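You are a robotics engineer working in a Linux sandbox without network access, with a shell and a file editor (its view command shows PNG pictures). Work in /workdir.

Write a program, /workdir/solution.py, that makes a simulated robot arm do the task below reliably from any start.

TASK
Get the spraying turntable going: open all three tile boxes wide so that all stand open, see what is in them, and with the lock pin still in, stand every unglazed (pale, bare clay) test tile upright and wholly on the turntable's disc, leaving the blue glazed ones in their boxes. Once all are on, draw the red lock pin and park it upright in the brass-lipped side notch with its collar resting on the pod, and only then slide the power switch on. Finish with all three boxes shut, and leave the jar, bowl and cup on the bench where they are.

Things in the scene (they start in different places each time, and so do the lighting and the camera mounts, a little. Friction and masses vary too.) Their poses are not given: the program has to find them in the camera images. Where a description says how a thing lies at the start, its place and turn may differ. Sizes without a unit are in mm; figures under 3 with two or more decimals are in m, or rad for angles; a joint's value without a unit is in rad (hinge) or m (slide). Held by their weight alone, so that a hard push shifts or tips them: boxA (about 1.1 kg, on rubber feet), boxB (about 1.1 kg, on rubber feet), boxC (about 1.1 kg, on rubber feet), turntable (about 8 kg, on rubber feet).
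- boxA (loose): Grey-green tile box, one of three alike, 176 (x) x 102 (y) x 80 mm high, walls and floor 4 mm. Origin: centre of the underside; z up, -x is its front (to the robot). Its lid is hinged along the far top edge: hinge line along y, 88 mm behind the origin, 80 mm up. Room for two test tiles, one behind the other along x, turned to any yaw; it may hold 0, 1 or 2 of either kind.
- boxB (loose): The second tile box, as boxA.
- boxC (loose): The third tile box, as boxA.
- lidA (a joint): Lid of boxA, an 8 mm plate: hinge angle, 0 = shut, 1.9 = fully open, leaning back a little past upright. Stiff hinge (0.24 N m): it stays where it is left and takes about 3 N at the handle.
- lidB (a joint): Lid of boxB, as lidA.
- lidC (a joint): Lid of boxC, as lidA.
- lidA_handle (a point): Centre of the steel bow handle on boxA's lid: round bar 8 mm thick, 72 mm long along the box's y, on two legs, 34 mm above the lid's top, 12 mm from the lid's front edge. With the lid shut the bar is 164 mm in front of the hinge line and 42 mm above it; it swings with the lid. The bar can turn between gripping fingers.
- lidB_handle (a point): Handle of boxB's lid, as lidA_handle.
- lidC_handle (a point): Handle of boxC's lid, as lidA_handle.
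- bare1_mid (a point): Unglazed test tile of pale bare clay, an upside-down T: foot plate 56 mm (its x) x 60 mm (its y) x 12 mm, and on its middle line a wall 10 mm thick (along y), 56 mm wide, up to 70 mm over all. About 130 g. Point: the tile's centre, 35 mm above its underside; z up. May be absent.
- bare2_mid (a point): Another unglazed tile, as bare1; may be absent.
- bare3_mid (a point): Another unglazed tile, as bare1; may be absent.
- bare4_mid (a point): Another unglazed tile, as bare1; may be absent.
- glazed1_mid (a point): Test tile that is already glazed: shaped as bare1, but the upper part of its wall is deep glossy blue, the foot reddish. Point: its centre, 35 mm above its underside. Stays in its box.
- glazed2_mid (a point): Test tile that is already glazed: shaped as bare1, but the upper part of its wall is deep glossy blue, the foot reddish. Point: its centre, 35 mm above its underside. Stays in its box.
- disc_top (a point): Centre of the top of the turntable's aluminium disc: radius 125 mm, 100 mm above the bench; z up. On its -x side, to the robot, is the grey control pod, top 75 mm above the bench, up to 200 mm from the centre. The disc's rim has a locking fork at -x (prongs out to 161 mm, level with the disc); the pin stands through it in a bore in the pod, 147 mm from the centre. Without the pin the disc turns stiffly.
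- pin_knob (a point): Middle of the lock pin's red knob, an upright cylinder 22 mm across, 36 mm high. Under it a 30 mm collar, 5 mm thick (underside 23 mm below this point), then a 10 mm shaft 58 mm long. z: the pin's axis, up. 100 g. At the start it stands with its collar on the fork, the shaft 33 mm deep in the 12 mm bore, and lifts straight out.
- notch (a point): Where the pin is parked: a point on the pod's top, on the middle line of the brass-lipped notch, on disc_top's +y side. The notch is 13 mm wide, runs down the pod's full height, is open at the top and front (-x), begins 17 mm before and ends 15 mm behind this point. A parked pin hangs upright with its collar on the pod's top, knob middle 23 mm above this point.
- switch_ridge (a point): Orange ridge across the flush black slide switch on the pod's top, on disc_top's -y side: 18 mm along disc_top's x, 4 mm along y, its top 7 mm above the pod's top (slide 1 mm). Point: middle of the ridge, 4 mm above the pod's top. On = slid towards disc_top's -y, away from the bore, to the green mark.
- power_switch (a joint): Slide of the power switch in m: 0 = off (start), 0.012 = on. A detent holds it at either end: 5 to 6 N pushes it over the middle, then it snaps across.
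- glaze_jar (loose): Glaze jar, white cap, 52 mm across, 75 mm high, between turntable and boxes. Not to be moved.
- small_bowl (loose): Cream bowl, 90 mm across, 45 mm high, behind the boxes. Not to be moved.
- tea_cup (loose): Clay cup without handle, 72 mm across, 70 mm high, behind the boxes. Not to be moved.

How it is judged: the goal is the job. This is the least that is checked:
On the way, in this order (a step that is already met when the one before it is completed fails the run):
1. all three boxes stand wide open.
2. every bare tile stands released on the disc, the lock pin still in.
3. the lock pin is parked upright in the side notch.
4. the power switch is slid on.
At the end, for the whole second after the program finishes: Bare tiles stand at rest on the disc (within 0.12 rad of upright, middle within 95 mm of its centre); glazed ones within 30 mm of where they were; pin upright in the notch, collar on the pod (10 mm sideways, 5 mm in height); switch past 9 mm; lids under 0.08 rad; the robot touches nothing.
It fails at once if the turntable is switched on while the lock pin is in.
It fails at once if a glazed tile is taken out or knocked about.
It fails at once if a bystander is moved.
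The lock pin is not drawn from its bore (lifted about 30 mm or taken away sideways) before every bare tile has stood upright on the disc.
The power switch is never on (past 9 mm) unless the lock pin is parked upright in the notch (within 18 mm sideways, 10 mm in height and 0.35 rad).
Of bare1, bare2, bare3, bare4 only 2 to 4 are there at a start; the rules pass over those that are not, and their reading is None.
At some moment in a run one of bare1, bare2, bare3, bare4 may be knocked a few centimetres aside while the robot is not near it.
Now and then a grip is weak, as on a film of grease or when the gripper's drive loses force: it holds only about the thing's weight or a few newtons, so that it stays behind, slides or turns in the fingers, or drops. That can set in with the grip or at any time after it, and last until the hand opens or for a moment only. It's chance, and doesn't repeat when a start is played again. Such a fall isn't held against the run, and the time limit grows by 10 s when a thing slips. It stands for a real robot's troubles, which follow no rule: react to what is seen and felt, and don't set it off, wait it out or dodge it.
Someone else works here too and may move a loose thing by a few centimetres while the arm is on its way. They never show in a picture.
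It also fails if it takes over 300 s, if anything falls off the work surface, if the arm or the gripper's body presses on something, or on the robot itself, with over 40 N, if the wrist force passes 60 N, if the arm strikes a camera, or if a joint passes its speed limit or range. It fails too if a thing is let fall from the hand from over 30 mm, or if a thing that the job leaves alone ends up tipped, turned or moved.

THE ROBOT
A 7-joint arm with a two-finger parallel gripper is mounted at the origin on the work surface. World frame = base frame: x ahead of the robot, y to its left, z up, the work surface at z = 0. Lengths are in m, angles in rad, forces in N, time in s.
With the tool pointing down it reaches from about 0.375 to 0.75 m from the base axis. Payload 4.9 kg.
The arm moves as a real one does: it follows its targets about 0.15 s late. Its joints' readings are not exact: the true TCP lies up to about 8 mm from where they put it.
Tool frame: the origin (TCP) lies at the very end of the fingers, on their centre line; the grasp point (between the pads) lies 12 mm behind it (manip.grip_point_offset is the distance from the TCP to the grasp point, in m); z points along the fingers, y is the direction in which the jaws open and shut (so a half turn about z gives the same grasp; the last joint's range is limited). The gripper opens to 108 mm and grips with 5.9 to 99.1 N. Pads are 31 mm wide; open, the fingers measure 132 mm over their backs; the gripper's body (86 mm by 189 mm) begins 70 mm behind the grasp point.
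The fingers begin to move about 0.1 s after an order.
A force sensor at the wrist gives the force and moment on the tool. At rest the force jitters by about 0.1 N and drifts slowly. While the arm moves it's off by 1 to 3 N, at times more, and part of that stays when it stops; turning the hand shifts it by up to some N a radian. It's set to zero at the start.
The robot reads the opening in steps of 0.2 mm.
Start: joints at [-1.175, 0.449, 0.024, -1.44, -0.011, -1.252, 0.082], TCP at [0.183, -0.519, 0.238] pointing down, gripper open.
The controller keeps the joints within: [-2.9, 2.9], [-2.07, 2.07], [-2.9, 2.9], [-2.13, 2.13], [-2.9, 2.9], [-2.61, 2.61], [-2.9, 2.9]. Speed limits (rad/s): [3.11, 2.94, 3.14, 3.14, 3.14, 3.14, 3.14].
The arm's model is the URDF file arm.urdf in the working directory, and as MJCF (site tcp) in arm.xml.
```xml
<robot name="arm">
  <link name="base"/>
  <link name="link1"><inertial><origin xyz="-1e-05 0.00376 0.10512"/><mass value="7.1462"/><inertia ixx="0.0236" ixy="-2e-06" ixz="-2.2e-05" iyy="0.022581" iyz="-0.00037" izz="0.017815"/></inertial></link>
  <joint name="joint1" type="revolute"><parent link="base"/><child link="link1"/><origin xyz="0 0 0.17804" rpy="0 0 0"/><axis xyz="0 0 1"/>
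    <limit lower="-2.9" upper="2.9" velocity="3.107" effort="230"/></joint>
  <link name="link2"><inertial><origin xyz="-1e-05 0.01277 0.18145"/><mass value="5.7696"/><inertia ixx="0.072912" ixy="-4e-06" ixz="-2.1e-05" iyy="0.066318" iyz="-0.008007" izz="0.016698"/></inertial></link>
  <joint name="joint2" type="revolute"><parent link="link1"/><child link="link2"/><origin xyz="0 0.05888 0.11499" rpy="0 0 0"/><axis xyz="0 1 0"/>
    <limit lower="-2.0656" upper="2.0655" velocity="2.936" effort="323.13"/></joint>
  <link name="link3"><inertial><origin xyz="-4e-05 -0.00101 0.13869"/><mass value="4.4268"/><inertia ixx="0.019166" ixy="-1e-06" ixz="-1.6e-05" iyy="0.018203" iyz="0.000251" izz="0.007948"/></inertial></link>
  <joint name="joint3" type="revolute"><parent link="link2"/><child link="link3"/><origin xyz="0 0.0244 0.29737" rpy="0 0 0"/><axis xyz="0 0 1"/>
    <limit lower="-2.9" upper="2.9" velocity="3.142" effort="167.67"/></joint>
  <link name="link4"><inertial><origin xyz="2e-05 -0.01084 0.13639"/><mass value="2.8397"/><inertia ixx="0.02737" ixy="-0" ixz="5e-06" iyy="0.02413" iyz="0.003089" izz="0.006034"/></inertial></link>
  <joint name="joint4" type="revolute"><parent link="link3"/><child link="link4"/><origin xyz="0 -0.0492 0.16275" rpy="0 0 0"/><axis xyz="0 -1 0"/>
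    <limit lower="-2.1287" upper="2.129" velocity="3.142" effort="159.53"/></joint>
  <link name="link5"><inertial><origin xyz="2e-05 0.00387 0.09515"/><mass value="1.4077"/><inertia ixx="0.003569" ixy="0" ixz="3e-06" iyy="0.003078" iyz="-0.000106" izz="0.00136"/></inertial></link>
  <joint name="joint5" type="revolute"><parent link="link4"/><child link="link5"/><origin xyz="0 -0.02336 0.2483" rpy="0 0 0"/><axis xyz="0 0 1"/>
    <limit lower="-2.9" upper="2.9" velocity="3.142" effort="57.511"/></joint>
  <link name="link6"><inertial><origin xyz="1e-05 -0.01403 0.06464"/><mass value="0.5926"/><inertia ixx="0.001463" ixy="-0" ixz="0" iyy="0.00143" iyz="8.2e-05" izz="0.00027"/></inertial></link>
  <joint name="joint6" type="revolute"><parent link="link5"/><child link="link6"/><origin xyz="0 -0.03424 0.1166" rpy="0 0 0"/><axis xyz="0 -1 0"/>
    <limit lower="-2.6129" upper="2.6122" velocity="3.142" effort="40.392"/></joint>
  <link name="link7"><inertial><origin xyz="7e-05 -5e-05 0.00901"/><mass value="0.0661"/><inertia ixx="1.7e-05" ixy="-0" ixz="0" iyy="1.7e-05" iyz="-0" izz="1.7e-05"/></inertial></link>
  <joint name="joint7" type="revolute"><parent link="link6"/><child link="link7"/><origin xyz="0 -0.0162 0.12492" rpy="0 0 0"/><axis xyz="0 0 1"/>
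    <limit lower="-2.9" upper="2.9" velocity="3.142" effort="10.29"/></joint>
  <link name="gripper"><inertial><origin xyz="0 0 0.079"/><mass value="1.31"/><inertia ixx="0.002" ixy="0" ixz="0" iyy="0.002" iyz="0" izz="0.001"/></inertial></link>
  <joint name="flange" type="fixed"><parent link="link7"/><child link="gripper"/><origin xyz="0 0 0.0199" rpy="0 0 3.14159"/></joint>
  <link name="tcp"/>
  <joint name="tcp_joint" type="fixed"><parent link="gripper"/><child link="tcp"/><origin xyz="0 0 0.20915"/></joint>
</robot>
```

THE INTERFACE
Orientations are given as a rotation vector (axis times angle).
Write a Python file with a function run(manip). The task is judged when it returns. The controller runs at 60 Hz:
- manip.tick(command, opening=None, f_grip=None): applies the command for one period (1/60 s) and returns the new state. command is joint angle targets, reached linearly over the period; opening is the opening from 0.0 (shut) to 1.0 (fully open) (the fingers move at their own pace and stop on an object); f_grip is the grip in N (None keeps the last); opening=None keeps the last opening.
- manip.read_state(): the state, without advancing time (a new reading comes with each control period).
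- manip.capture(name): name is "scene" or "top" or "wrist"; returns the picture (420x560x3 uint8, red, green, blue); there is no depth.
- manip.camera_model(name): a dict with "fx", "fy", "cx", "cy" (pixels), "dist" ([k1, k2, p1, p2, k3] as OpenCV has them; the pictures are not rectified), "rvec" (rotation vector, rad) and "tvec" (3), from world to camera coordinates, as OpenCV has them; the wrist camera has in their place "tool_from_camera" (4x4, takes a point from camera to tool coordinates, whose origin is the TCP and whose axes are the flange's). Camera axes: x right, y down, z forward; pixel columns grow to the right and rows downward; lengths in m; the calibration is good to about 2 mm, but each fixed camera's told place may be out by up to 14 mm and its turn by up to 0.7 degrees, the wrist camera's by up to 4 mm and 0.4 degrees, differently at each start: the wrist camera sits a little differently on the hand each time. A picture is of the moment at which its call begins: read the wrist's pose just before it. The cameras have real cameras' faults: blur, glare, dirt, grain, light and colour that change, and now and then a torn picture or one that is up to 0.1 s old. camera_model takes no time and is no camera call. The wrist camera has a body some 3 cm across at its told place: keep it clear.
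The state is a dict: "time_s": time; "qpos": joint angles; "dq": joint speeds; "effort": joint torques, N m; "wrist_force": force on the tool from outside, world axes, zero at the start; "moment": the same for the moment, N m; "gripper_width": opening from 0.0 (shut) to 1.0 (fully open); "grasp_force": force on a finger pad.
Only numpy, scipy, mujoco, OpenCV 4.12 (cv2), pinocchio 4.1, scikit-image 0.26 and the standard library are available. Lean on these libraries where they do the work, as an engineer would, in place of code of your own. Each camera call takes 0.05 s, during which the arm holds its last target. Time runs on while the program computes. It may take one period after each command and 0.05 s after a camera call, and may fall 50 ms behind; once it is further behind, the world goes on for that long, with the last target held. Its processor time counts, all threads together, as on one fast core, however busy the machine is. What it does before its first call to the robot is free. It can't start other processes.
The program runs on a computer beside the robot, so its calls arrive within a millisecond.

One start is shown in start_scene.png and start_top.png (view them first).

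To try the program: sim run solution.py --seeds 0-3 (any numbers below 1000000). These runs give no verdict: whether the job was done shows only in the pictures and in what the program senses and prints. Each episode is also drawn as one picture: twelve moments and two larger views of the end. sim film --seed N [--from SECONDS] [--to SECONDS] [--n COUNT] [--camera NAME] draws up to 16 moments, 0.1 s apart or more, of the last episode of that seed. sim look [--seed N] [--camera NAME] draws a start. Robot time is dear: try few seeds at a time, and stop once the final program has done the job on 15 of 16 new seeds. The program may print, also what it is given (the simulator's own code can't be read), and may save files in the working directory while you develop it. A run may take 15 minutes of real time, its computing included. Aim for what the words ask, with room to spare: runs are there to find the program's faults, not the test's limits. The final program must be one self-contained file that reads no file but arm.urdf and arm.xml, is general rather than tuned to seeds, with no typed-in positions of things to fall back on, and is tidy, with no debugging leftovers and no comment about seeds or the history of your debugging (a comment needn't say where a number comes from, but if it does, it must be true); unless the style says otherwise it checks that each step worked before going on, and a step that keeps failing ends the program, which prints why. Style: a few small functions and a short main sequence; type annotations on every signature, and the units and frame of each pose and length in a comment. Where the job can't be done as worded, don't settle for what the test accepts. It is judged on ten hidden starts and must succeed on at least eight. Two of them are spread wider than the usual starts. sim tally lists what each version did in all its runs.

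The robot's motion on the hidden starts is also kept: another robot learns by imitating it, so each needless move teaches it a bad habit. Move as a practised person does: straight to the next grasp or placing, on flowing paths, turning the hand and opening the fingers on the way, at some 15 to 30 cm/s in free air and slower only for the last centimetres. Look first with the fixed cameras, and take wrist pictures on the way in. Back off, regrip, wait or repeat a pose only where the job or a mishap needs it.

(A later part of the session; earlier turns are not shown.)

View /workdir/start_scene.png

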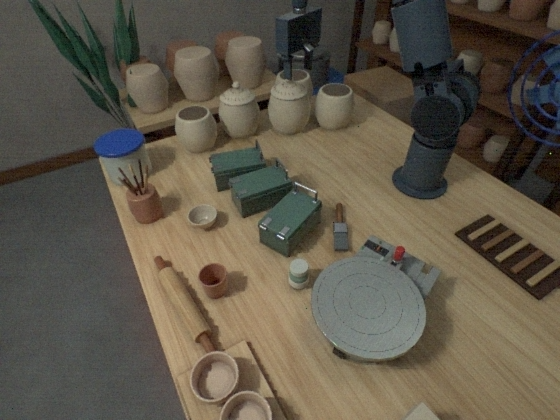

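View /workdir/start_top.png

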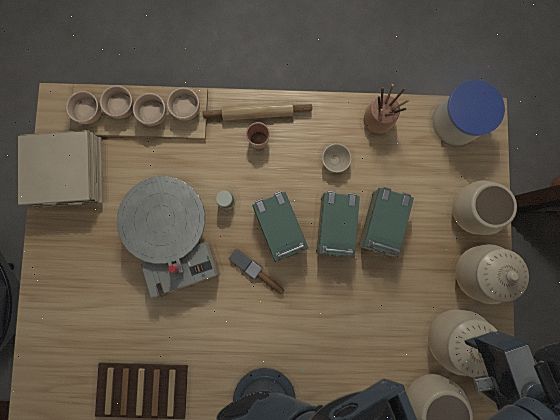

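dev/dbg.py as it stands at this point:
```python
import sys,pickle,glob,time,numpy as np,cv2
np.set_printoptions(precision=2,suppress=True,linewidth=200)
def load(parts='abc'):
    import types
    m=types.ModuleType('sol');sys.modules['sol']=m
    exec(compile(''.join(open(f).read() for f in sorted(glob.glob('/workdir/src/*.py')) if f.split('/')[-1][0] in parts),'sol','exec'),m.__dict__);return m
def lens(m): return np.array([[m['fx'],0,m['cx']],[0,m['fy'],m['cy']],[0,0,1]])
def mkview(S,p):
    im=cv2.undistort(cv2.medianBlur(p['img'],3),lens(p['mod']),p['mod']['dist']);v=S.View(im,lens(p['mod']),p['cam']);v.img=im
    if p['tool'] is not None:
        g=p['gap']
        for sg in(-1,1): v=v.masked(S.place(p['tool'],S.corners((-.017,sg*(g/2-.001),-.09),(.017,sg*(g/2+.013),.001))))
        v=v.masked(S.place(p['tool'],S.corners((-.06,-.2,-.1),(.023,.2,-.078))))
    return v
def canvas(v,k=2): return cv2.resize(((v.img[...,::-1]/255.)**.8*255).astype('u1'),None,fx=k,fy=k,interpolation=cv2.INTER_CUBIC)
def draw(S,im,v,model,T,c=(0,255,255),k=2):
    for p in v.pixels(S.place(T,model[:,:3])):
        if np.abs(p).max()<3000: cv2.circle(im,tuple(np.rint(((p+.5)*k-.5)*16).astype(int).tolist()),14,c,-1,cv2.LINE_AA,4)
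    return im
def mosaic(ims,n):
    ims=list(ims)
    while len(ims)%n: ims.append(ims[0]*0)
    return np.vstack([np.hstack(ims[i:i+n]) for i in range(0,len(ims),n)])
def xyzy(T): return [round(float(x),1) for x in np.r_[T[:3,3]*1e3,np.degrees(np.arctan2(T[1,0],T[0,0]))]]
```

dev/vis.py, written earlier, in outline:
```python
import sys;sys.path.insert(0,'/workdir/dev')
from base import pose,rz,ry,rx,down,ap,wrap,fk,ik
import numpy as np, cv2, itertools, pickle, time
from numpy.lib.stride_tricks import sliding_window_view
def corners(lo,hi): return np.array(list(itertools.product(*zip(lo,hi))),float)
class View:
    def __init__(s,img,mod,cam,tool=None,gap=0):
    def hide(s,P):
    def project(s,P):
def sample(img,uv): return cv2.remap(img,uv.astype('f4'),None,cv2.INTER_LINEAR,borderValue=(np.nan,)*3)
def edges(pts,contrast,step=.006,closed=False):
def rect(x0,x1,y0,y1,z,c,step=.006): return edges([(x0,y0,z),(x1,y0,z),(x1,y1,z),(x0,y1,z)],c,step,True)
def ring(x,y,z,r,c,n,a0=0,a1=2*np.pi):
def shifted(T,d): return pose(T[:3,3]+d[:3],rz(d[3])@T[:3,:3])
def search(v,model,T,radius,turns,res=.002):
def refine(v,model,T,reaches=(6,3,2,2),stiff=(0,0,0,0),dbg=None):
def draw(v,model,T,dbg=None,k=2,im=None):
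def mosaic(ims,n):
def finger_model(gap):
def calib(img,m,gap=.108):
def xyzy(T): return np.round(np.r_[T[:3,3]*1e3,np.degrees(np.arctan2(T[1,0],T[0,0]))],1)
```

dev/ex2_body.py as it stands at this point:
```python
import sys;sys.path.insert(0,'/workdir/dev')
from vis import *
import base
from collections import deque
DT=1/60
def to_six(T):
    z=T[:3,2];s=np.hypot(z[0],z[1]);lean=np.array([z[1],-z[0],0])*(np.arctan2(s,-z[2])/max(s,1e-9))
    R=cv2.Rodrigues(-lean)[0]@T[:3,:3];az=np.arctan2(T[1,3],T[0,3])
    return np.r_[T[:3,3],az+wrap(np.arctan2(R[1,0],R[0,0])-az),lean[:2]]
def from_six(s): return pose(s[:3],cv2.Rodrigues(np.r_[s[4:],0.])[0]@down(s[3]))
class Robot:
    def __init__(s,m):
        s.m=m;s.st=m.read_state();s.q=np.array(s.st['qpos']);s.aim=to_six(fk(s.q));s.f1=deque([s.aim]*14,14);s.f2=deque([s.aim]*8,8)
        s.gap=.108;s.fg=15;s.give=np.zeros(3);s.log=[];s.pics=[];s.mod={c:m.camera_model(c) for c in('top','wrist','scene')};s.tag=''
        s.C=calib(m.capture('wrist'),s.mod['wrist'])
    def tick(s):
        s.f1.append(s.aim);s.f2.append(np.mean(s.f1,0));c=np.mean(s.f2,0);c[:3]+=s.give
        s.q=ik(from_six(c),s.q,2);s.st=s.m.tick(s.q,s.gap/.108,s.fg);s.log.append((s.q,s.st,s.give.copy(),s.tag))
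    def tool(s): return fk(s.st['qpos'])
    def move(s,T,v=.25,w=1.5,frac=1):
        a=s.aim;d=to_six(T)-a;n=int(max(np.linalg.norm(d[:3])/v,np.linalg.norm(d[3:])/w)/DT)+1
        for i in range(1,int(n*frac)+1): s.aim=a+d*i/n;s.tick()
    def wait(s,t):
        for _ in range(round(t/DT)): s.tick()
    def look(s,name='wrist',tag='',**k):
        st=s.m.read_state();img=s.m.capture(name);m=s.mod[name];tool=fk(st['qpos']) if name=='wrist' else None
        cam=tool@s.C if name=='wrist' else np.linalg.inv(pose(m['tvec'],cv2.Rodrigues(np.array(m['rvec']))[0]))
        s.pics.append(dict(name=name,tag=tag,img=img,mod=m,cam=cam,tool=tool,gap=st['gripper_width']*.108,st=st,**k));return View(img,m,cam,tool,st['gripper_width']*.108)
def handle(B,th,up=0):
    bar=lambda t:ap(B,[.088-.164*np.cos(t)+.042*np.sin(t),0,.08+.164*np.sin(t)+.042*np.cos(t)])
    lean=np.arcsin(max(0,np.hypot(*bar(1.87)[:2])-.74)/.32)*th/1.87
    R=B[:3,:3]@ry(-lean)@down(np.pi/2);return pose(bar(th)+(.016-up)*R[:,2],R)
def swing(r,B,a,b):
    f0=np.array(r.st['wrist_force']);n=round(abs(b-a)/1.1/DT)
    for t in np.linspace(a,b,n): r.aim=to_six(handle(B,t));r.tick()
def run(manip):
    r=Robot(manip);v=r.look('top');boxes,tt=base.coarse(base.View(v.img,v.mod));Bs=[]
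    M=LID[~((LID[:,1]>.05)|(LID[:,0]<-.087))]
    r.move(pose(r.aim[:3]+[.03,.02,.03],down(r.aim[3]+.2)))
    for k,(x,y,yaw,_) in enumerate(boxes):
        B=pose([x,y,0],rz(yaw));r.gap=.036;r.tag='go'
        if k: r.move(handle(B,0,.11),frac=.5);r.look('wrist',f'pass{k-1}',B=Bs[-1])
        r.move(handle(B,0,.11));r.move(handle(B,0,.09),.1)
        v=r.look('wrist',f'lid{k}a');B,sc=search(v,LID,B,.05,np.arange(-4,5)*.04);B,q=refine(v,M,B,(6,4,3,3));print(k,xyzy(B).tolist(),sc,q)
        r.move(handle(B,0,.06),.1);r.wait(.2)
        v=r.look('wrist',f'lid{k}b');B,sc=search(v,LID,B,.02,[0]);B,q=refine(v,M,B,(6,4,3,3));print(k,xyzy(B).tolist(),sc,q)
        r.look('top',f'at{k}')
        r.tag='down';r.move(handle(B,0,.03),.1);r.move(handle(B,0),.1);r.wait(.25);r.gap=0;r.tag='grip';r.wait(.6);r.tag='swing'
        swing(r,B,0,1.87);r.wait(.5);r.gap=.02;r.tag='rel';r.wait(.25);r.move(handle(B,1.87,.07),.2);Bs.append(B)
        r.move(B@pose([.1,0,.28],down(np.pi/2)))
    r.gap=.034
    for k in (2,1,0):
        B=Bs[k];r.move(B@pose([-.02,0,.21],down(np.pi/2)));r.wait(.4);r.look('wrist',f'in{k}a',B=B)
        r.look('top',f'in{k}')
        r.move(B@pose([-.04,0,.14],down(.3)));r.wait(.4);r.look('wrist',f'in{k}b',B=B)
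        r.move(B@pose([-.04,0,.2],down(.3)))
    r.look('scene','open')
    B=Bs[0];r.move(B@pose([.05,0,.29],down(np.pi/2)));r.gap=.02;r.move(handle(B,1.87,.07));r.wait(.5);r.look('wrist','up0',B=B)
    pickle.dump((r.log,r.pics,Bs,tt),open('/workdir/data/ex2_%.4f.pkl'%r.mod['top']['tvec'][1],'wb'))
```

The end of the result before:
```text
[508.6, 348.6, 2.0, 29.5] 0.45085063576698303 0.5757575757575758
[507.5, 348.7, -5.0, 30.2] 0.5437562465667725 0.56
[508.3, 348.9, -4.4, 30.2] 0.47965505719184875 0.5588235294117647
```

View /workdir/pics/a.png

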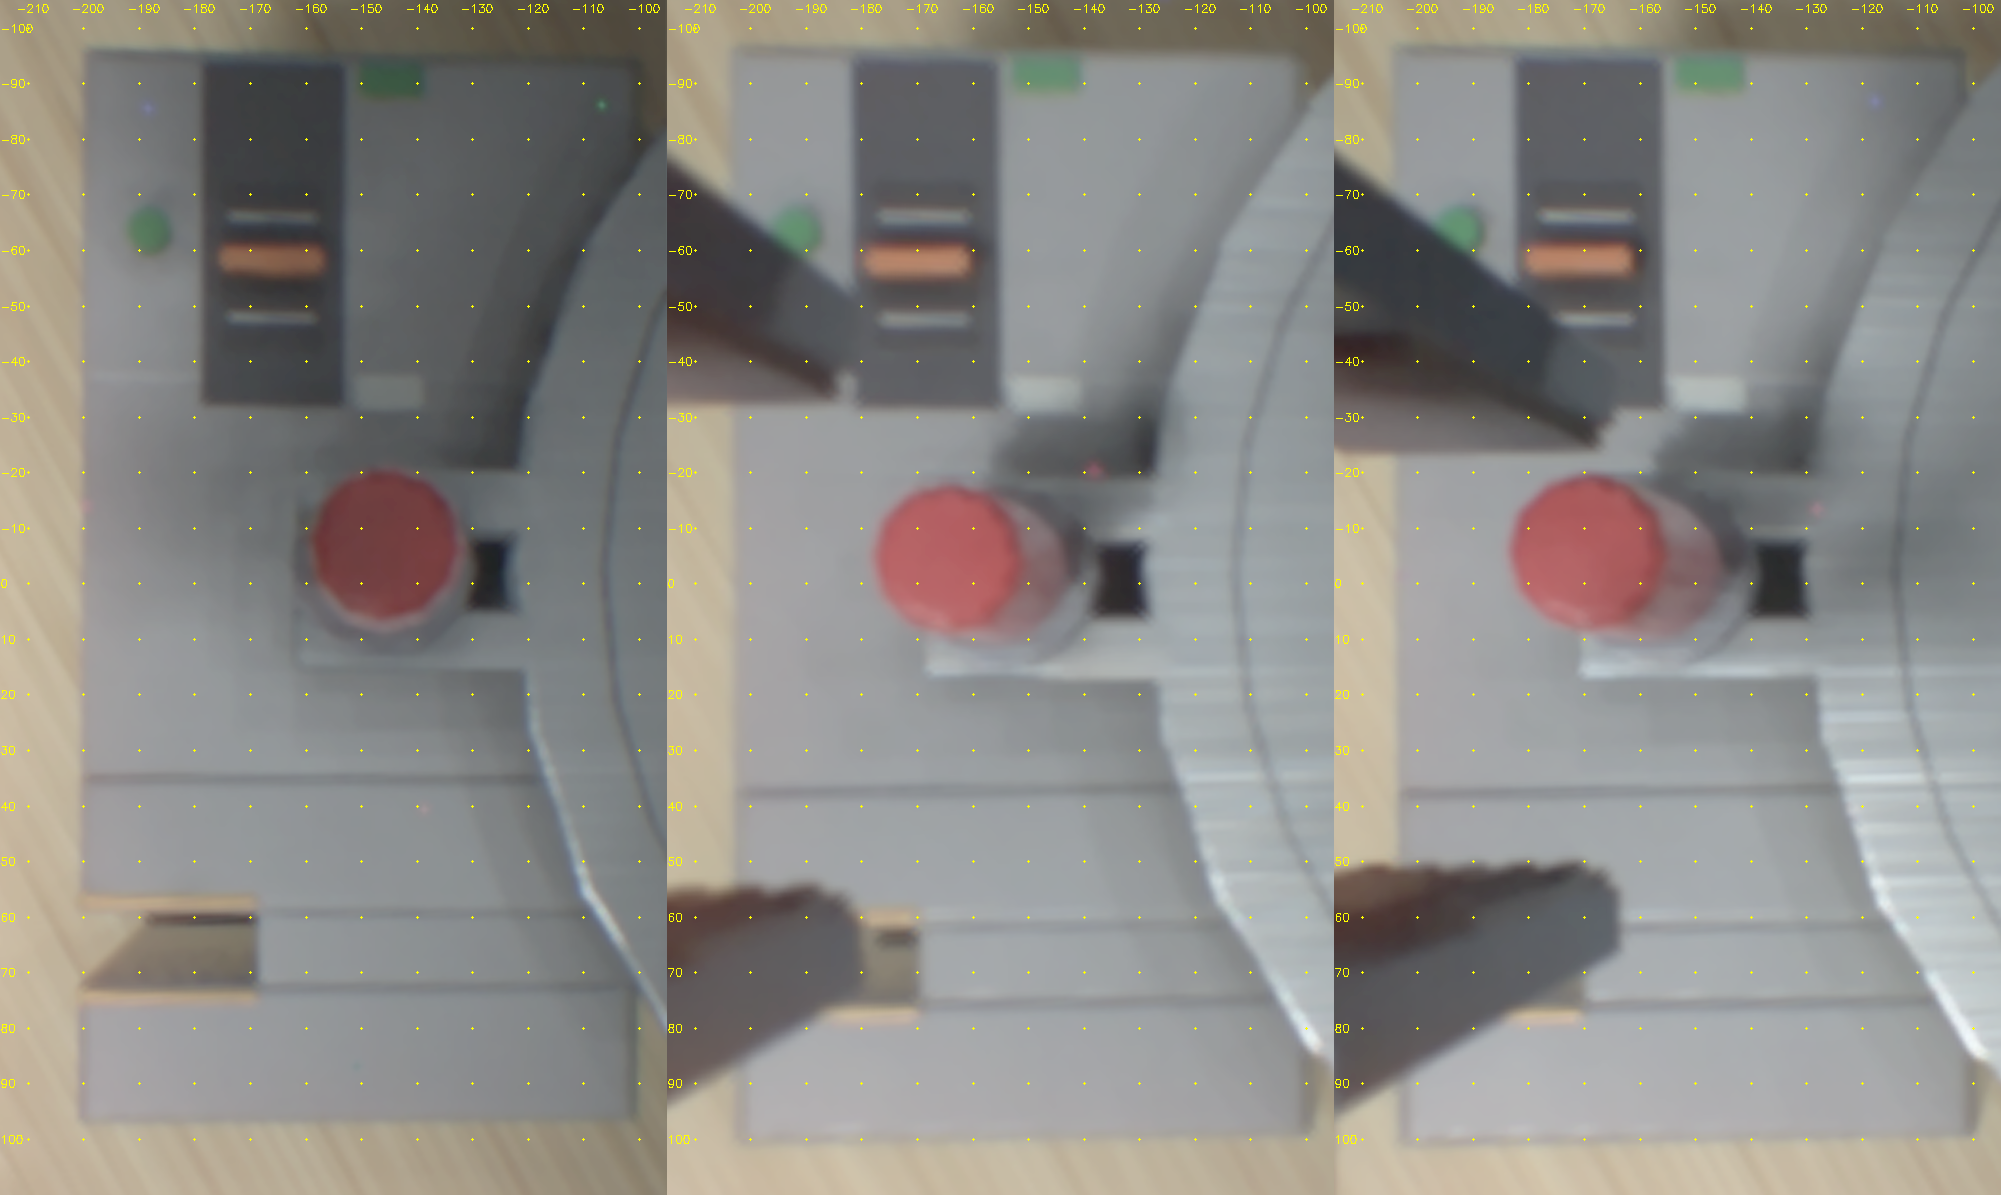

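```bash
cd /workdir; cat > dev/t12.py <<'E'
from dbg import *
import vis,itertools
S=load()
log,pics,boxes,tt=pickle.load(open('data/ex1.pkl','rb'))
ims=[]
for p in pics:
    if p['name']=='wrist' or p['tag']=='' : continue
    m=p['mod'];p['cam']=np.linalg.inv(S.pose(m['tvec'],m['rvec']));v=mkview(S,p);T=vis.fk(p['st']['qpos']);k=7
    im=cv2.resize(((v.img[...,::-1]/255.)**.55*255).astype('u1'),None,fx=k,fy=k,interpolation=cv2.INTER_CUBIC)
    for lo,hi,c in(((-.043,-.0945,-.2),(.043,.0945,-.0815),(0,255,255)),((-.0155,-.036,-.05),(.0155,.036,0),(0,0,255))):
        C=S.corners(lo,hi);uv=((v.pixels(S.place(T,C))+.5)*k).astype(int)
        for i,j in itertools.combinations(range(8),2):
            if (C[i]!=C[j]).sum()==1: cv2.line(im,tuple(uv[i].tolist()),tuple(uv[j].tolist()),c,1)
    c=v.pixels(S.place(T,[0,0,-.12]))*k;ims.append(cv2.getRectSubPix(im,(900,1000),(float(c[0]),float(c[1]))))
cv2.imwrite('pics/a.png',np.hstack([ims[0],ims[2]]))
E
python3 dev/t12.py
```

View /workdir/pics/a.png

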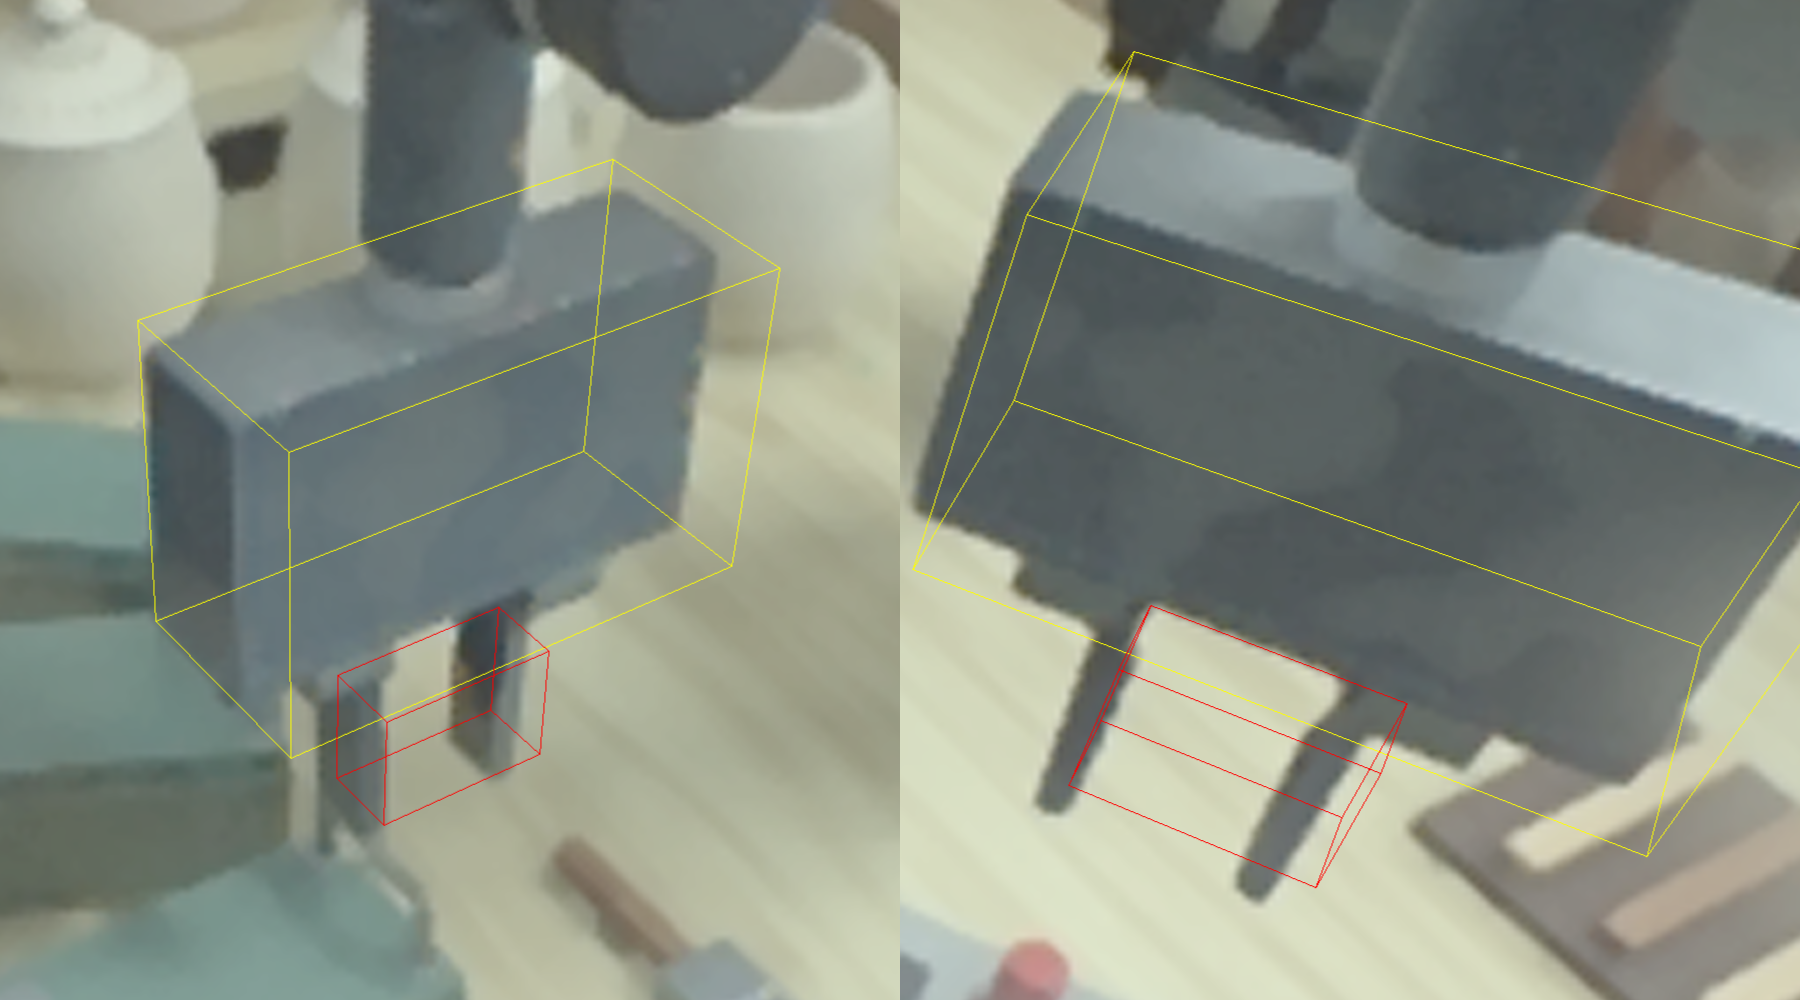

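```bash
cd /workdir; python3 - <<'E'
s=open('dev/ex2_body.py').read()
s=s.replace("enumerate(boxes):","enumerate(boxes[:1]):")
i=s.index("    r.gap=.034\n")
s=s[:i]+'''    r.gap=.03;B=Bs[0]
    for name,R,z,x0,x1 in(('A',down(np.pi/2),.1,.012,.04),('C',ry(-.436)@down(np.pi/2),.09,.062,.095),('B',down(0),.1,.062,.105)):
        r.move(B@pose([0,0,.15],R));r.move(B@pose([x0,0,z],R),.1);r.wait(.6);f0=np.array(r.st['wrist_force']);x=x0
        while x<x1:
            x+=.008*DT;r.aim=to_six(B@pose([x,0,z],R));r.tick();f=B[:3,:3].T@(r.st['wrist_force']-f0)
            if f[0]<-1.5: break
        print(name,(np.linalg.inv(B)@r.tool())[:3,3].round(4),f.round(1));r.move(B@pose([x0-.02,0,z+.02],R),.1)
'''
open('dev/ex3.py','w').write(s)
E
sim run dev/ex3.py --seeds 0
```

```text
seed 0: ran (21.85 s)
  peaks (forces smoothed over 0.04 s; joint_speed as a share of its limit): {'wrist_N': 11.79, 'joint_speed': 0.58}
  printed:
    0 [488.7, -381.5, -1.0, -45.8] 0.6958107 0.7307692307692307
    0 [487.8, -382.9, -0.8, -46.2] 0.6569905 0.6712328767123288
    A [ 0.0285 -0.      0.1   ] [-1.6  0.2  0.1]
    C [ 0.0715 -0.      0.0899] [-1.9  0.6  0.5]
    B [ 0.0785 -0.      0.0999] [-1.6  0.7  0.9]
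seed 0 drawn, picture: /workdir/pics/film_33_0.png
1 run
```

```bash
cd /workdir; cat > dev/t13.py <<'E'
from dbg import *
from scipy.spatial.transform import Rotation
import itertools
S=load()
def per(lo,hi,z,step): return S.patch(lo,hi,z,S.LIGHT,step)[:,:3]
def hand(gap):
    body=np.vstack([S.corners((-.043,-.0945,-.2),(.043,.0945,-.0815)),per((-.043,-.0945),(.043,.0945),-.0815,.04),S.corners((.062,-.024,-.204),(.092,.006,-.174))])
    f=np.vstack([S.corners((-.0155,-gap/2-.012,z),(.0155,gap/2+.012,z-.008)) for z in(0,-.016,-.032,-.048)])
    return body,f
def sd(P,T,lo,hi):
    Q=(P-T[:3,3])@T[:3,:3];d=np.maximum(lo-Q,Q-hi);return np.linalg.norm(np.maximum(d,0),axis=-1)+np.minimum(d.max(-1),0)
rad=np.radians
G=np.array(list(itertools.product(rad(np.arange(-30,31,10)),rad(np.arange(-24,25,4)),rad(np.arange(-36,37,6)),(.032,.02),(0,),(0,np.pi))))
cost=(G[:,0]/rad(25))**2+(G[:,1]/rad(12))**2+.5*(G[:,2]/rad(30))**2+(.032-G[:,3])*20
G=G[np.argsort(cost)]
R=Rotation.from_euler('ZXYZ'[:3],G[:,:3]).as_matrix()@Rotation.from_euler('z',G[:,5:6]).as_matrix()@np.diag([1.,-1,-1])
p=np.c_[G[:,4],G[:,4]*0,.07-G[:,3]+.0115]+.0115*R[:,:,2]
body,f=hand(.034)
for r in(.46,.48,.5,.53,.58,.64):
  for dy in(0,.35):
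    B=S.pose((r,0,0),(0,0,dy));o=''
    for phi in range(0,180,12):
        T=B@S.pose((.043,0.002,.004),(0,0,rad(phi+90)));Rw=T[:3,:3]@R;pw=S.place(T,p)
        w=np.linalg.norm(pw-.354*Rw[:,:,2]-[0,0,.293],axis=1);ok=(w>.415)&(w<.8)&(Rw[:,0,0]>-.6)
        Pb=pw[:,None]+body@Rw.transpose(0,2,1);Pf=pw[:,None]+f@Rw.transpose(0,2,1)
        c=sd(Pb,B@S.lid_frame(1.87),*map(np.array,S.LID)).min(1);ok&=c>.005
        Q=S.place(np.linalg.inv(B),Pf);ok&=((Q[...,2]>.083)|((abs(Q[...,1])<.044)&(abs(Q[...,0])<.081))).all(1)
        i=ok.argmax();o+=('%3d,%3d,%3d|'%tuple(np.degrees(G[i,:3]).round())) if ok.any() else '    ---    |'
    print(r,dy,o)
E
python3 dev/t13.py
```

```text
0.46 0   0,  4,  0|  0,  4,  0|  0,  0, 12|  0,  0,  6|  0,  0,  6|  0,  4,  6|  0,  0,  6|  0,  0,  6|  0,  0,  6|  0,  0,  6| 10,  0,  6|  0,  0,  6|  0,  0,  6|  0,  0, 12|  0, -4,  0|
0.46 0.35   0,  4,  0|  0,  4,  0|  0,  0, 12|  0,  0,  6|  0,  0,  6|  0,  4,  6|  0,  0,  6|  0,  0,  6|  0,  0,  6|  0,  0,  6| 10,  0,  6|  0,  0,  6|  0,  0,  6|  0,  0, 12|  0, -4,  0|
0.48 0   0,  4,  0|  0,  4,  0|  0,  0, 12|  0,  0,  6|  0,  0,  6|  0,  4,  6|  0,  0,  6|  0,  0,  6|  0,  0,  6|  0,  0,  6| 10,  0,  6|  0,  0,  6|  0,  0,  6|  0,  0, 12|  0, -4,  0|
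0.48 0.35   0,  4,  0|  0,  4,  0|  0,  0, 12|  0,  0,  6|  0,  0,  6|  0,  4,  6|  0,  0,  6|  0,  0,  6|  0,  0,  6|  0,  0,  6| 10,  0,  6|  0,  0,  6|  0,  0,  6|  0,  0, 12|  0, -4,  0|
0.5 0   0,  4,  0|  0,  4,  0|  0,  0, 12|  0,  0,  6|  0,  0,  6|  0,  4,  6|  0,  0,  6|  0,  0,  6|  0,  0,  6|  0,  0,  6| 10,  0,  6|  0,  0,  6|  0,  0,  6|  0,  0, 12|  0, -4,  0|
0.5 0.35   0,  4,  0|  0,  4,  0|  0,  0, 12|  0,  0,  6|  0,  0,  6|  0,  4,  6|  0,  0,  6|  0,  0,  6|  0,  0,  6|  0,  0,  6| 10,  0,  6|  0,  0,  6|  0,  0,  6|  0,  0, 12|  0, -4,  0|
0.53 0   0,  4,  0|  0,  4,  0|  0,  0, 12|  0,  0,  6|  0,  0,  6|  0,  4,  6|  0,  0,  6|  0,  0,  6|  0,  0,  6|  0,  0,  6| 10,  0,  6|  0,  0,  6|  0,  0,  6|  0,  0, 12|  0, -4,  0|
0.53 0.35   0,  4,  0|  0,  4,  0|  0,  0, 12|  0,  0,  6|  0,  0,  6|  0,  4,  6|  0,  0,  6|  0,  0,  6|  0,  0,  6|  0,  0,  6| 10,  0,  6|  0,  0,  6|  0,  0,  6|  0,  0, 12|  0, -4,  0|
0.58 0   0,  4,  0|  0,  4,  0|  0,  0, 12|  0,  0,  6|  0,  0,  6|  0,  4,  6|  0,  0,  6|  0,  0,  6|  0,  0,  6|  0,  0,  6| 10,  0,  6|  0,  0,  6|  0,  0,  6|  0,  0, 12|  0, -4,  0|
0.58 0.35   0,  4,  0|  0,  4,  0|  0,  0, 12|  0,  0,  6|  0,  0,  6|  0,  4,  6|  0,  0,  6|  0,  0,  6|  0,  0,  6|  0,  0,  6| 10,  0,  6|  0,  0,  6|  0,  0,  6|  0,  0, 12|  0, -4,  0|
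0.64 0   0,  4,  0|  0,  4,  0|  0,  0, 12|  0,  0,  6|  0,  0,  6|  0,  4,  6|  0,  0,  6|  0,  0,  6|  0,  0,  6|  0,  0,  6| 10,  0,  6|  0,  0,  6|  0,  0,  6|  0,  0, 12|  0, -4,  0|
0.64 0.35   0,  4,  0|  0,  4,  0|  0,  0, 12|  0,  0,  6|  0,  0,  6|  0,  4,  6|  0,  0,  6|  0,  0,  6|  0,  0,  6|  0,  0,  6| 10,  0,  6|  0,  0,  6|  0,  0,  6|  0,  0, 12|  0, -4,  0|
```

```bash
cd /workdir; cat > src/d_space.py <<'E'
# ---------------------------------------------------------------- room to move

Block = tuple[Array, Vector, Vector]  # a frame's pose, and two opposite corners (m) of a block in that frame


def hand_blocks(gap: float, margin: float) -> list[Block]:
    """Body, camera and fingers (tool frame) with the pads `gap` m apart, grown by `margin` m (fingers: half)."""
    parts = [((-0.043, -0.0945, -0.21), (0.043, 0.0945, -0.0815), margin),
             ((0.060, -0.026, -0.206), (0.094, 0.008, -0.172), 2 * margin),
             ((-0.0155, -gap / 2 - 0.012, -0.0815), (0.0155, gap / 2 + 0.012, 0.0), margin / 2)]
    return [(np.eye(4), np.subtract(low, grow), np.add(high, grow)) for low, high, grow in parts]


def tile_blocks(frame: Array, margin: float = 0.0) -> list[Block]:
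    """The tile whose pose is `frame`, grown by `margin` m."""
    return [(frame, np.subtract(low, margin), np.add(high, margin)) for low, high in (FOOT, WALL)]


def box_blocks(frame: Array, angle: float) -> list[Block]:
    """Walls, lid and handle of the box whose pose is `frame`, with the lid at `angle`."""
    walls = [((-0.088, y, 0), (0.088, y + 0.004, 0.08)) for y in (-0.051, 0.047)]
    walls += [((x, -0.051, 0), (x + 0.004, 0.051, 0.08)) for x in (-0.088, 0.084)]
    lid = frame @ lid_frame(angle)
    return [(frame, *wall) for wall in walls] + [(lid, *LID), (lid, (-0.168, -0.04, 0.008), (-0.16, 0.04, 0.046))]


def clearance_test(carried: list[Block], fixed: list[Block]) -> Callable[[Array], bool]:
    """A test of whether, at a tool pose, the blocks `carried` (tool frame) are clear of the `fixed` (world)."""
    spec = mujoco.MjSpec()
    hand = spec.worldbody.add_body()
    hand.add_freejoint()
    for body, blocks in (hand, carried), (spec.worldbody, fixed):
        for frame, low, high in blocks:
            body.add_geom(type=mujoco.mjtGeom.mjGEOM_BOX, size=np.subtract(high, low) / 2,
                          pos=place(frame, np.add(low, high) / 2), quat=quaternion(frame))
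    model = spec.compile()
    data = mujoco.MjData(model)

    def is_clear(tool: Array) -> bool:
        data.qpos[:3], data.qpos[3:] = tool[:3, 3], quaternion(tool)
        mujoco.mj_kinematics(model, data)
        mujoco.mj_collision(model, data)
        return data.ncon == 0

    return is_clear


def quaternion(frame: Array) -> Array:
    result = np.zeros(4)
    mujoco.mju_mat2Quat(result, frame[:3, :3].ravel())
    return result


def reachable(tools: Array) -> Array:
    """Whether tool poses leave the elbow and the last joint well within their ranges."""
    wrist = tools[..., :3, 3] - 0.354 * tools[..., :3, 2]
    stretch = np.linalg.norm(wrist - (0, 0, 0.293), axis=-1)  # m from the shoulder
    turn = wrap(np.arctan2(tools[..., 1, 0], tools[..., 0, 0]) - np.arctan2(wrist[..., 1], wrist[..., 0]))
    return (stretch > 0.415) & (stretch < 0.80) & (np.abs(turn) < 2.5)


E
cat > dev/t13.py <<'E'
from dbg import *
from scipy.spatial.transform import Rotation
import itertools
S=load('abcd');rad=np.radians
G=np.array(list(itertools.product(rad(np.arange(-30,31,10)),rad(np.arange(-24,25,4)),rad(np.arange(-36,37,6)),(.030,.018),(-.01,0,.01),(0,np.pi))))
cost=(G[:,0]/rad(25))**2+(G[:,1]/rad(12))**2+.5*(G[:,2]/rad(30))**2+(.032-G[:,3])*30+abs(G[:,4])*50
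G=G[np.argsort(cost)]
R=Rotation.from_euler('ZXY',G[:,:3]).as_matrix()@Rotation.from_euler('z',G[:,5:6]).as_matrix()@np.diag([1.,-1,-1])
p=np.c_[G[:,4],G[:,4]*0,.07-G[:,3]+.0115]+.0115*R[:,:,2]
H=np.tile(np.eye(4),(len(G),1,1));H[:,:3,:3]=R;H[:,:3,3]=p
for r in(.46,.48,.5,.53,.58,.64):
  for dy in(0,.35):
    B=S.pose((r,0,0),(0,0,dy));o='';t0=time.process_time();test=S.clearance_test(S.hand_blocks(.036,.005),S.box_blocks(B,1.87));t1=time.process_time();mx=0
    for phi in (0,10,20,30,45,60,75,90,120,150,165):
        T=B@S.pose((.043,0.002,.004),(0,0,rad(phi+90)))@H;t=time.process_time()
        i=next((i for i in np.flatnonzero(S.reachable(T)) if test(T[i])),None);mx=max(mx,time.process_time()-t)
        o+=('%3d,%3d,%3d,%2d,%d|'%(*np.degrees(G[i,:3]).round(),G[i,3]*1e3,abs(G[i,4])*100)) if i is not None else '      ---       |'
    print(r,'%.2f'%dy,o,'%.3f %.3f'%(t1-t0,mx))
E
python3 dev/t13.py
```

```text
0.46 0.00   0, -4,  0,30,0|-10, -4,  0,30,0|-20, -4,  0,30,0| 20,  0, 24,18,0| 20,  0, 12,30,0|  0,  0, 18,30,0|  0,  0, 12,30,0|  0,  0, 12,30,0|  0,  0, 18,30,0|-10, -4, 36,18,0| 10,-16,-30,18,0| 0.002 0.048
0.46 0.35   0, -4,  0,30,0|-10, -4,  0,30,0|-20, -4,  0,30,0|-30, -4,  0,30,0| 20,  0, 12,30,0| 10,  0, 12,30,0|  0,  0, 12,30,0|  0,  0, 12,30,0|  0,  0, 18,30,0|-20,  0, 30,30,0|-30,  0, 30,18,0| 0.002 0.038
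0.48 0.00   0, -4,  0,30,0|-10, -4,  0,30,0|-20, -4,  0,30,0| 10,  0, 36,18,0| 10,  0, 24,30,0|  0,  0, 18,30,0|  0,  0, 12,30,0|  0,  0, 12,30,0|  0,  0, 18,30,0|-10,  0, 36,18,0|-30,  0, 30,18,0| 0.002 0.053
0.48 0.35   0, -4,  0,30,0|-10, -4,  0,30,0|-20, -4,  0,30,0|-30, -4,  0,30,0| 20,  0, 12,30,0|  0,  0, 18,30,0|  0,  0, 12,30,0|  0,  0, 12,30,0|  0,  0, 18,30,0|-20,  0, 30,30,0|-30,  0, 30,18,0| 0.002 0.039
0.5 0.00   0, -4,  0,30,0|-10, -4,  0,30,0|-20, -4,  0,30,0| 10,  0, 36,18,0| 10,  0, 24,30,0|  0,  0, 18,30,0|  0,  0, 12,30,0|  0,  0, 12,30,0|  0,  0, 18,30,0|-20,  0, 30,30,0|-30,  0, 30,18,0| 0.002 0.039
0.5 0.35   0, -4,  0,30,0|-10, -4,  0,30,0|-20, -4,  0,30,0| 20,  0, 24,18,0| 10,  0, 24,30,0|  0,  0, 18,30,0|  0,  0, 12,30,0|  0,  0, 12,30,0|  0,  0, 18,30,0|-20,  0, 30,30,0|-30,  0, 30,18,0| 0.002 0.039
0.53 0.00   0, -4,  0,30,0|-10, -4,  0,30,0|-20, -4,  0,30,0| 10,  0, 36,18,0| 10,  0, 24,30,0|  0,  0, 18,30,0|  0,  0, 12,30,0|  0,  0, 12,30,0|  0,  0, 18,30,0|-20,  0, 30,30,0|-30,  0, 30,18,0| 0.002 0.045
0.53 0.35   0, -4,  0,30,0|-10, -4,  0,30,0|-20, -4,  0,30,0| 10,  0, 36,18,0| 10,  0, 24,30,0|  0,  0, 18,30,0|  0,  0, 12,30,0|  0,  0, 12,30,0|  0,  0, 18,30,0|-20,  0, 30,30,0|-30,  0, 30,18,0| 0.002 0.038
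0.58 0.00   0, -4,  0,30,0|-10, -4,  0,30,0|-20, -4,  0,30,0| 10,  0, 36,18,0| 10,  0, 24,30,0|  0,  0, 18,30,0|  0,  0, 12,30,0|  0,  0, 12,30,0|  0,  0, 18,30,0|-20,  0, 30,30,0|-30,  0, 30,18,0| 0.002 0.035
0.58 0.35   0, -4,  0,30,0|-10, -4,  0,30,0|-20, -4,  0,30,0| 10,  0, 36,18,0| 10,  0, 24,30,0|  0,  0, 18,30,0|  0,  0, 12,30,0|  0,  0, 12,30,0|  0,  0, 18,30,0|-20,  0, 30,30,0|-30,  0, 30,18,0| 0.002 0.043
0.64 0.00   0, -4,  0,30,0|-10, -4,  0,30,0|-20, -4,  0,30,0| 10,  0, 36,18,0| 10,  0, 24,30,0|  0,  0, 18,30,0|  0,  0, 12,30,0|  0,  0, 12,30,0|  0,  0, 18,30,0|-20,  0, 30,30,0|-30,  0, 30,18,0| 0.002 0.035
0.64 0.35   0, -4,  0,30,0|-10, -4,  0,30,0|-20, -4,  0,30,0| 10,  0, 36,18,0| 10,  0, 24,30,0|  0,  0, 18,30,0|  0,  0, 12,30,0|  0,  0, 12,30,0|  0,  0, 18,30,0|-20,  0, 30,30,0|-30,  0, 30,18,0| 0.002 0.041
```

```bash
cd /workdir; python3 - <<'E'
s=open('src/d_space.py').read()
i=s.index('def clearance_test');j=s.index('def reachable')
s=s[:i]+'''def centres_axes_sizes(blocks: list[Block]) -> tuple[Array, Array, Array]:
    """Centres (m), axes (as columns) and half sizes (m) of blocks, in the parent frame of their poses."""
    frames, low, high = (np.array(part, float) for part in zip(*blocks))
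    axes = frames[:, :3, :3]
    return frames[:, :3, 3] + np.einsum("nij,nj->ni", axes, (low + high) / 2), axes, (high - low) / 2


def clear(tools: Array, carried: list[Block], fixed: list[Block]) -> Array:
    """For each tool pose, whether the blocks `carried` (tool frame) miss all `fixed` ones (world), by the
    separating-axis test."""
    own_centres, own_axes, own_sizes = centres_axes_sizes(carried)
    centres, axes, sizes = centres_axes_sizes(fixed)
    gaps = centres - (np.einsum("tij,cj->tci", tools[:, :3, :3], own_centres) + tools[:, None, :3, 3])[:, :, None]
    radii = np.linalg.norm(own_sizes, axis=1)[:, None] + np.linalg.norm(sizes, axis=1)
    tool, own, other = np.nonzero(np.linalg.norm(gaps, axis=3) < radii)
    turn = (tools[tool, :3, :3] @ own_axes[own]).transpose(0, 2, 1) @ axes[other]
    gap = (gaps[tool, own, other, None] @ tools[tool, :3, :3] @ own_axes[own])[:, 0]
    a, b, spread, (j, k) = own_sizes[own], sizes[other], np.abs(turn) + 1e-6, ([1, 2, 0], [2, 0, 1])
    parted = (np.abs(gap) > a + np.einsum("nij,nj->ni", spread, b)).any(axis=1)
    parted |= (np.abs(np.einsum("ni,nij->nj", gap, turn)) > b + np.einsum("ni,nij->nj", a, spread)).any(axis=1)
    parted |= (np.abs(gap[:, k, None] * turn[:, j] - gap[:, j, None] * turn[:, k])
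               > a[:, j, None] * spread[:, k] + a[:, k, None] * spread[:, j]
               + b[:, None, j] * spread[:, :, k] + b[:, None, k] * spread[:, :, j]).any(axis=(1, 2))
    return np.bincount(tool[~parted], minlength=len(tools)) == 0


'''+s[j:]
open('src/d_space.py','w').write(s)
s=open('dev/t13.py').read()
s=s.replace("test=S.clearance_test(S.hand_blocks(.036,.005),S.box_blocks(B,1.87))","test=lambda T:S.clear(T,S.hand_blocks(.036,.005),S.box_blocks(B,1.87))")
s=s.replace("i=next((i for i in np.flatnonzero(S.reachable(T)) if test(T[i])),None)","I=np.flatnonzero(S.reachable(T));i=next((c[ok.argmax()] for c in np.array_split(I,30) if (ok:=test(T[c])).any()),None)")
open('dev/t13.py','w').write(s)
E
python3 dev/t13.py
```

```text
0.46 0.00       ---       |      ---       | 30,  0, 24,18,0| 20,  0, 24,18,0| 20,  0, 12,30,0|  0,  0, 18,30,0|  0,  0, 12,30,0|  0,  0, 12,30,0|  0,  0, 18,30,0|-10, -4, 36,18,0|      ---       | 0.000 0.200
0.46 0.35 -10,-20,-18,18,0|-20,-20,-18,18,0|-30,-20,-18,18,0| 30,  4, 18,18,0| 20,  0, 12,30,0| 10,  0, 12,30,0|  0,  0, 12,30,0|  0,  0, 12,30,0|  0,  0, 18,30,0|-20,  0, 30,30,0|-30,  0, 30,18,0| 0.000 0.117
0.48 0.00       ---       | 30,  0, 36,18,0| 20,  0, 36,18,0| 10,  0, 36,18,0| 10,  0, 24,30,0|  0,  0, 18,30,0|  0,  0, 12,30,0|  0,  0, 12,30,0|  0,  0, 18,30,0|-10,  0, 36,18,0|-30,  0, 30,18,0| 0.000 0.180
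0.48 0.35 -10,-20,-18,18,0|-10,-20,  0,18,1| 30,-20, 12,18,0| 30,  0, 18,30,0| 20,  0, 12,30,0|  0,  0, 18,30,0|  0,  0, 12,30,0|  0,  0, 12,30,0|  0,  0, 18,30,0|-20,  0, 30,30,0|-30,  0, 30,18,0| 0.000 0.137
0.5 0.00 -10,-20,-18,18,0| 30,  0, 36,18,0| 20,  0, 36,18,0| 10,  0, 36,18,0| 10,  0, 24,30,0|  0,  0, 18,30,0|  0,  0, 12,30,0|  0,  0, 12,30,0|  0,  0, 18,30,0|-20,  0, 30,30,0|-30,  0, 30,18,0| 0.000 0.147
0.5 0.35 -10,-20,-18,18,0|-10,-20,  0,18,1| 30,  0, 24,18,0| 20,  0, 24,18,0| 10,  0, 24,30,0|  0,  0, 18,30,0|  0,  0, 12,30,0|  0,  0, 12,30,0|  0,  0, 18,30,0|-20,  0, 30,30,0|-30,  0, 30,18,0| 0.000 0.140
0.53 0.00 -10,-20,-18,18,0| 30,  0, 36,18,0| 20,  0, 36,18,0| 10,  0, 36,18,0| 10,  0, 24,30,0|  0,  0, 18,30,0|  0,  0, 12,30,0|  0,  0, 12,30,0|  0,  0, 18,30,0|-20,  0, 30,30,0|-30,  0, 30,18,0| 0.000 0.128
0.53 0.35 -10,-20,-18,18,0| 30,  0, 36,18,0| 20,  0, 36,18,0| 10,  0, 36,18,0| 10,  0, 24,30,0|  0,  0, 18,30,0|  0,  0, 12,30,0|  0,  0, 12,30,0|  0,  0, 18,30,0|-20,  0, 30,30,0|-30,  0, 30,18,0| 0.000 0.134
0.58 0.00 -10,-20,-18,18,0| 30,  0, 36,18,0| 20,  0, 36,18,0| 10,  0, 36,18,0| 10,  0, 24,30,0|  0,  0, 18,30,0|  0,  0, 12,30,0|  0,  0, 12,30,0|  0,  0, 18,30,0|-20,  0, 30,30,0|-30,  0, 30,18,0| 0.000 0.107
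0.58 0.35 -10,-20,-18,18,0| 30,  0, 36,18,0| 20,  0, 36,18,0| 10,  0, 36,18,0| 10,  0, 24,30,0|  0,  0, 18,30,0|  0,  0, 12,30,0|  0,  0, 12,30,0|  0,  0, 18,30,0|-20,  0, 30,30,0|-30,  0, 30,18,0| 0.000 0.116
0.64 0.00 -10,-20,-18,18,0| 30,  0, 36,18,0| 20,  0, 36,18,0| 10,  0, 36,18,0| 10,  0, 24,30,0|  0,  0, 18,30,0|  0,  0, 12,30,0|  0,  0, 12,30,0|  0,  0, 18,30,0|-20,  0, 30,30,0|-30,  0, 30,18,0| 0.000 0.135
0.64 0.35 -10,-20,-18,18,0| 30,  0, 36,18,0| 20,  0, 36,18,0| 10,  0, 36,18,0| 10,  0, 24,30,0|  0,  0, 18,30,0|  0,  0, 12,30,0|  0,  0, 12,30,0|  0,  0, 18,30,0|-20,  0, 30,30,0|-30,  0, 30,18,0| 0.000 0.138
```

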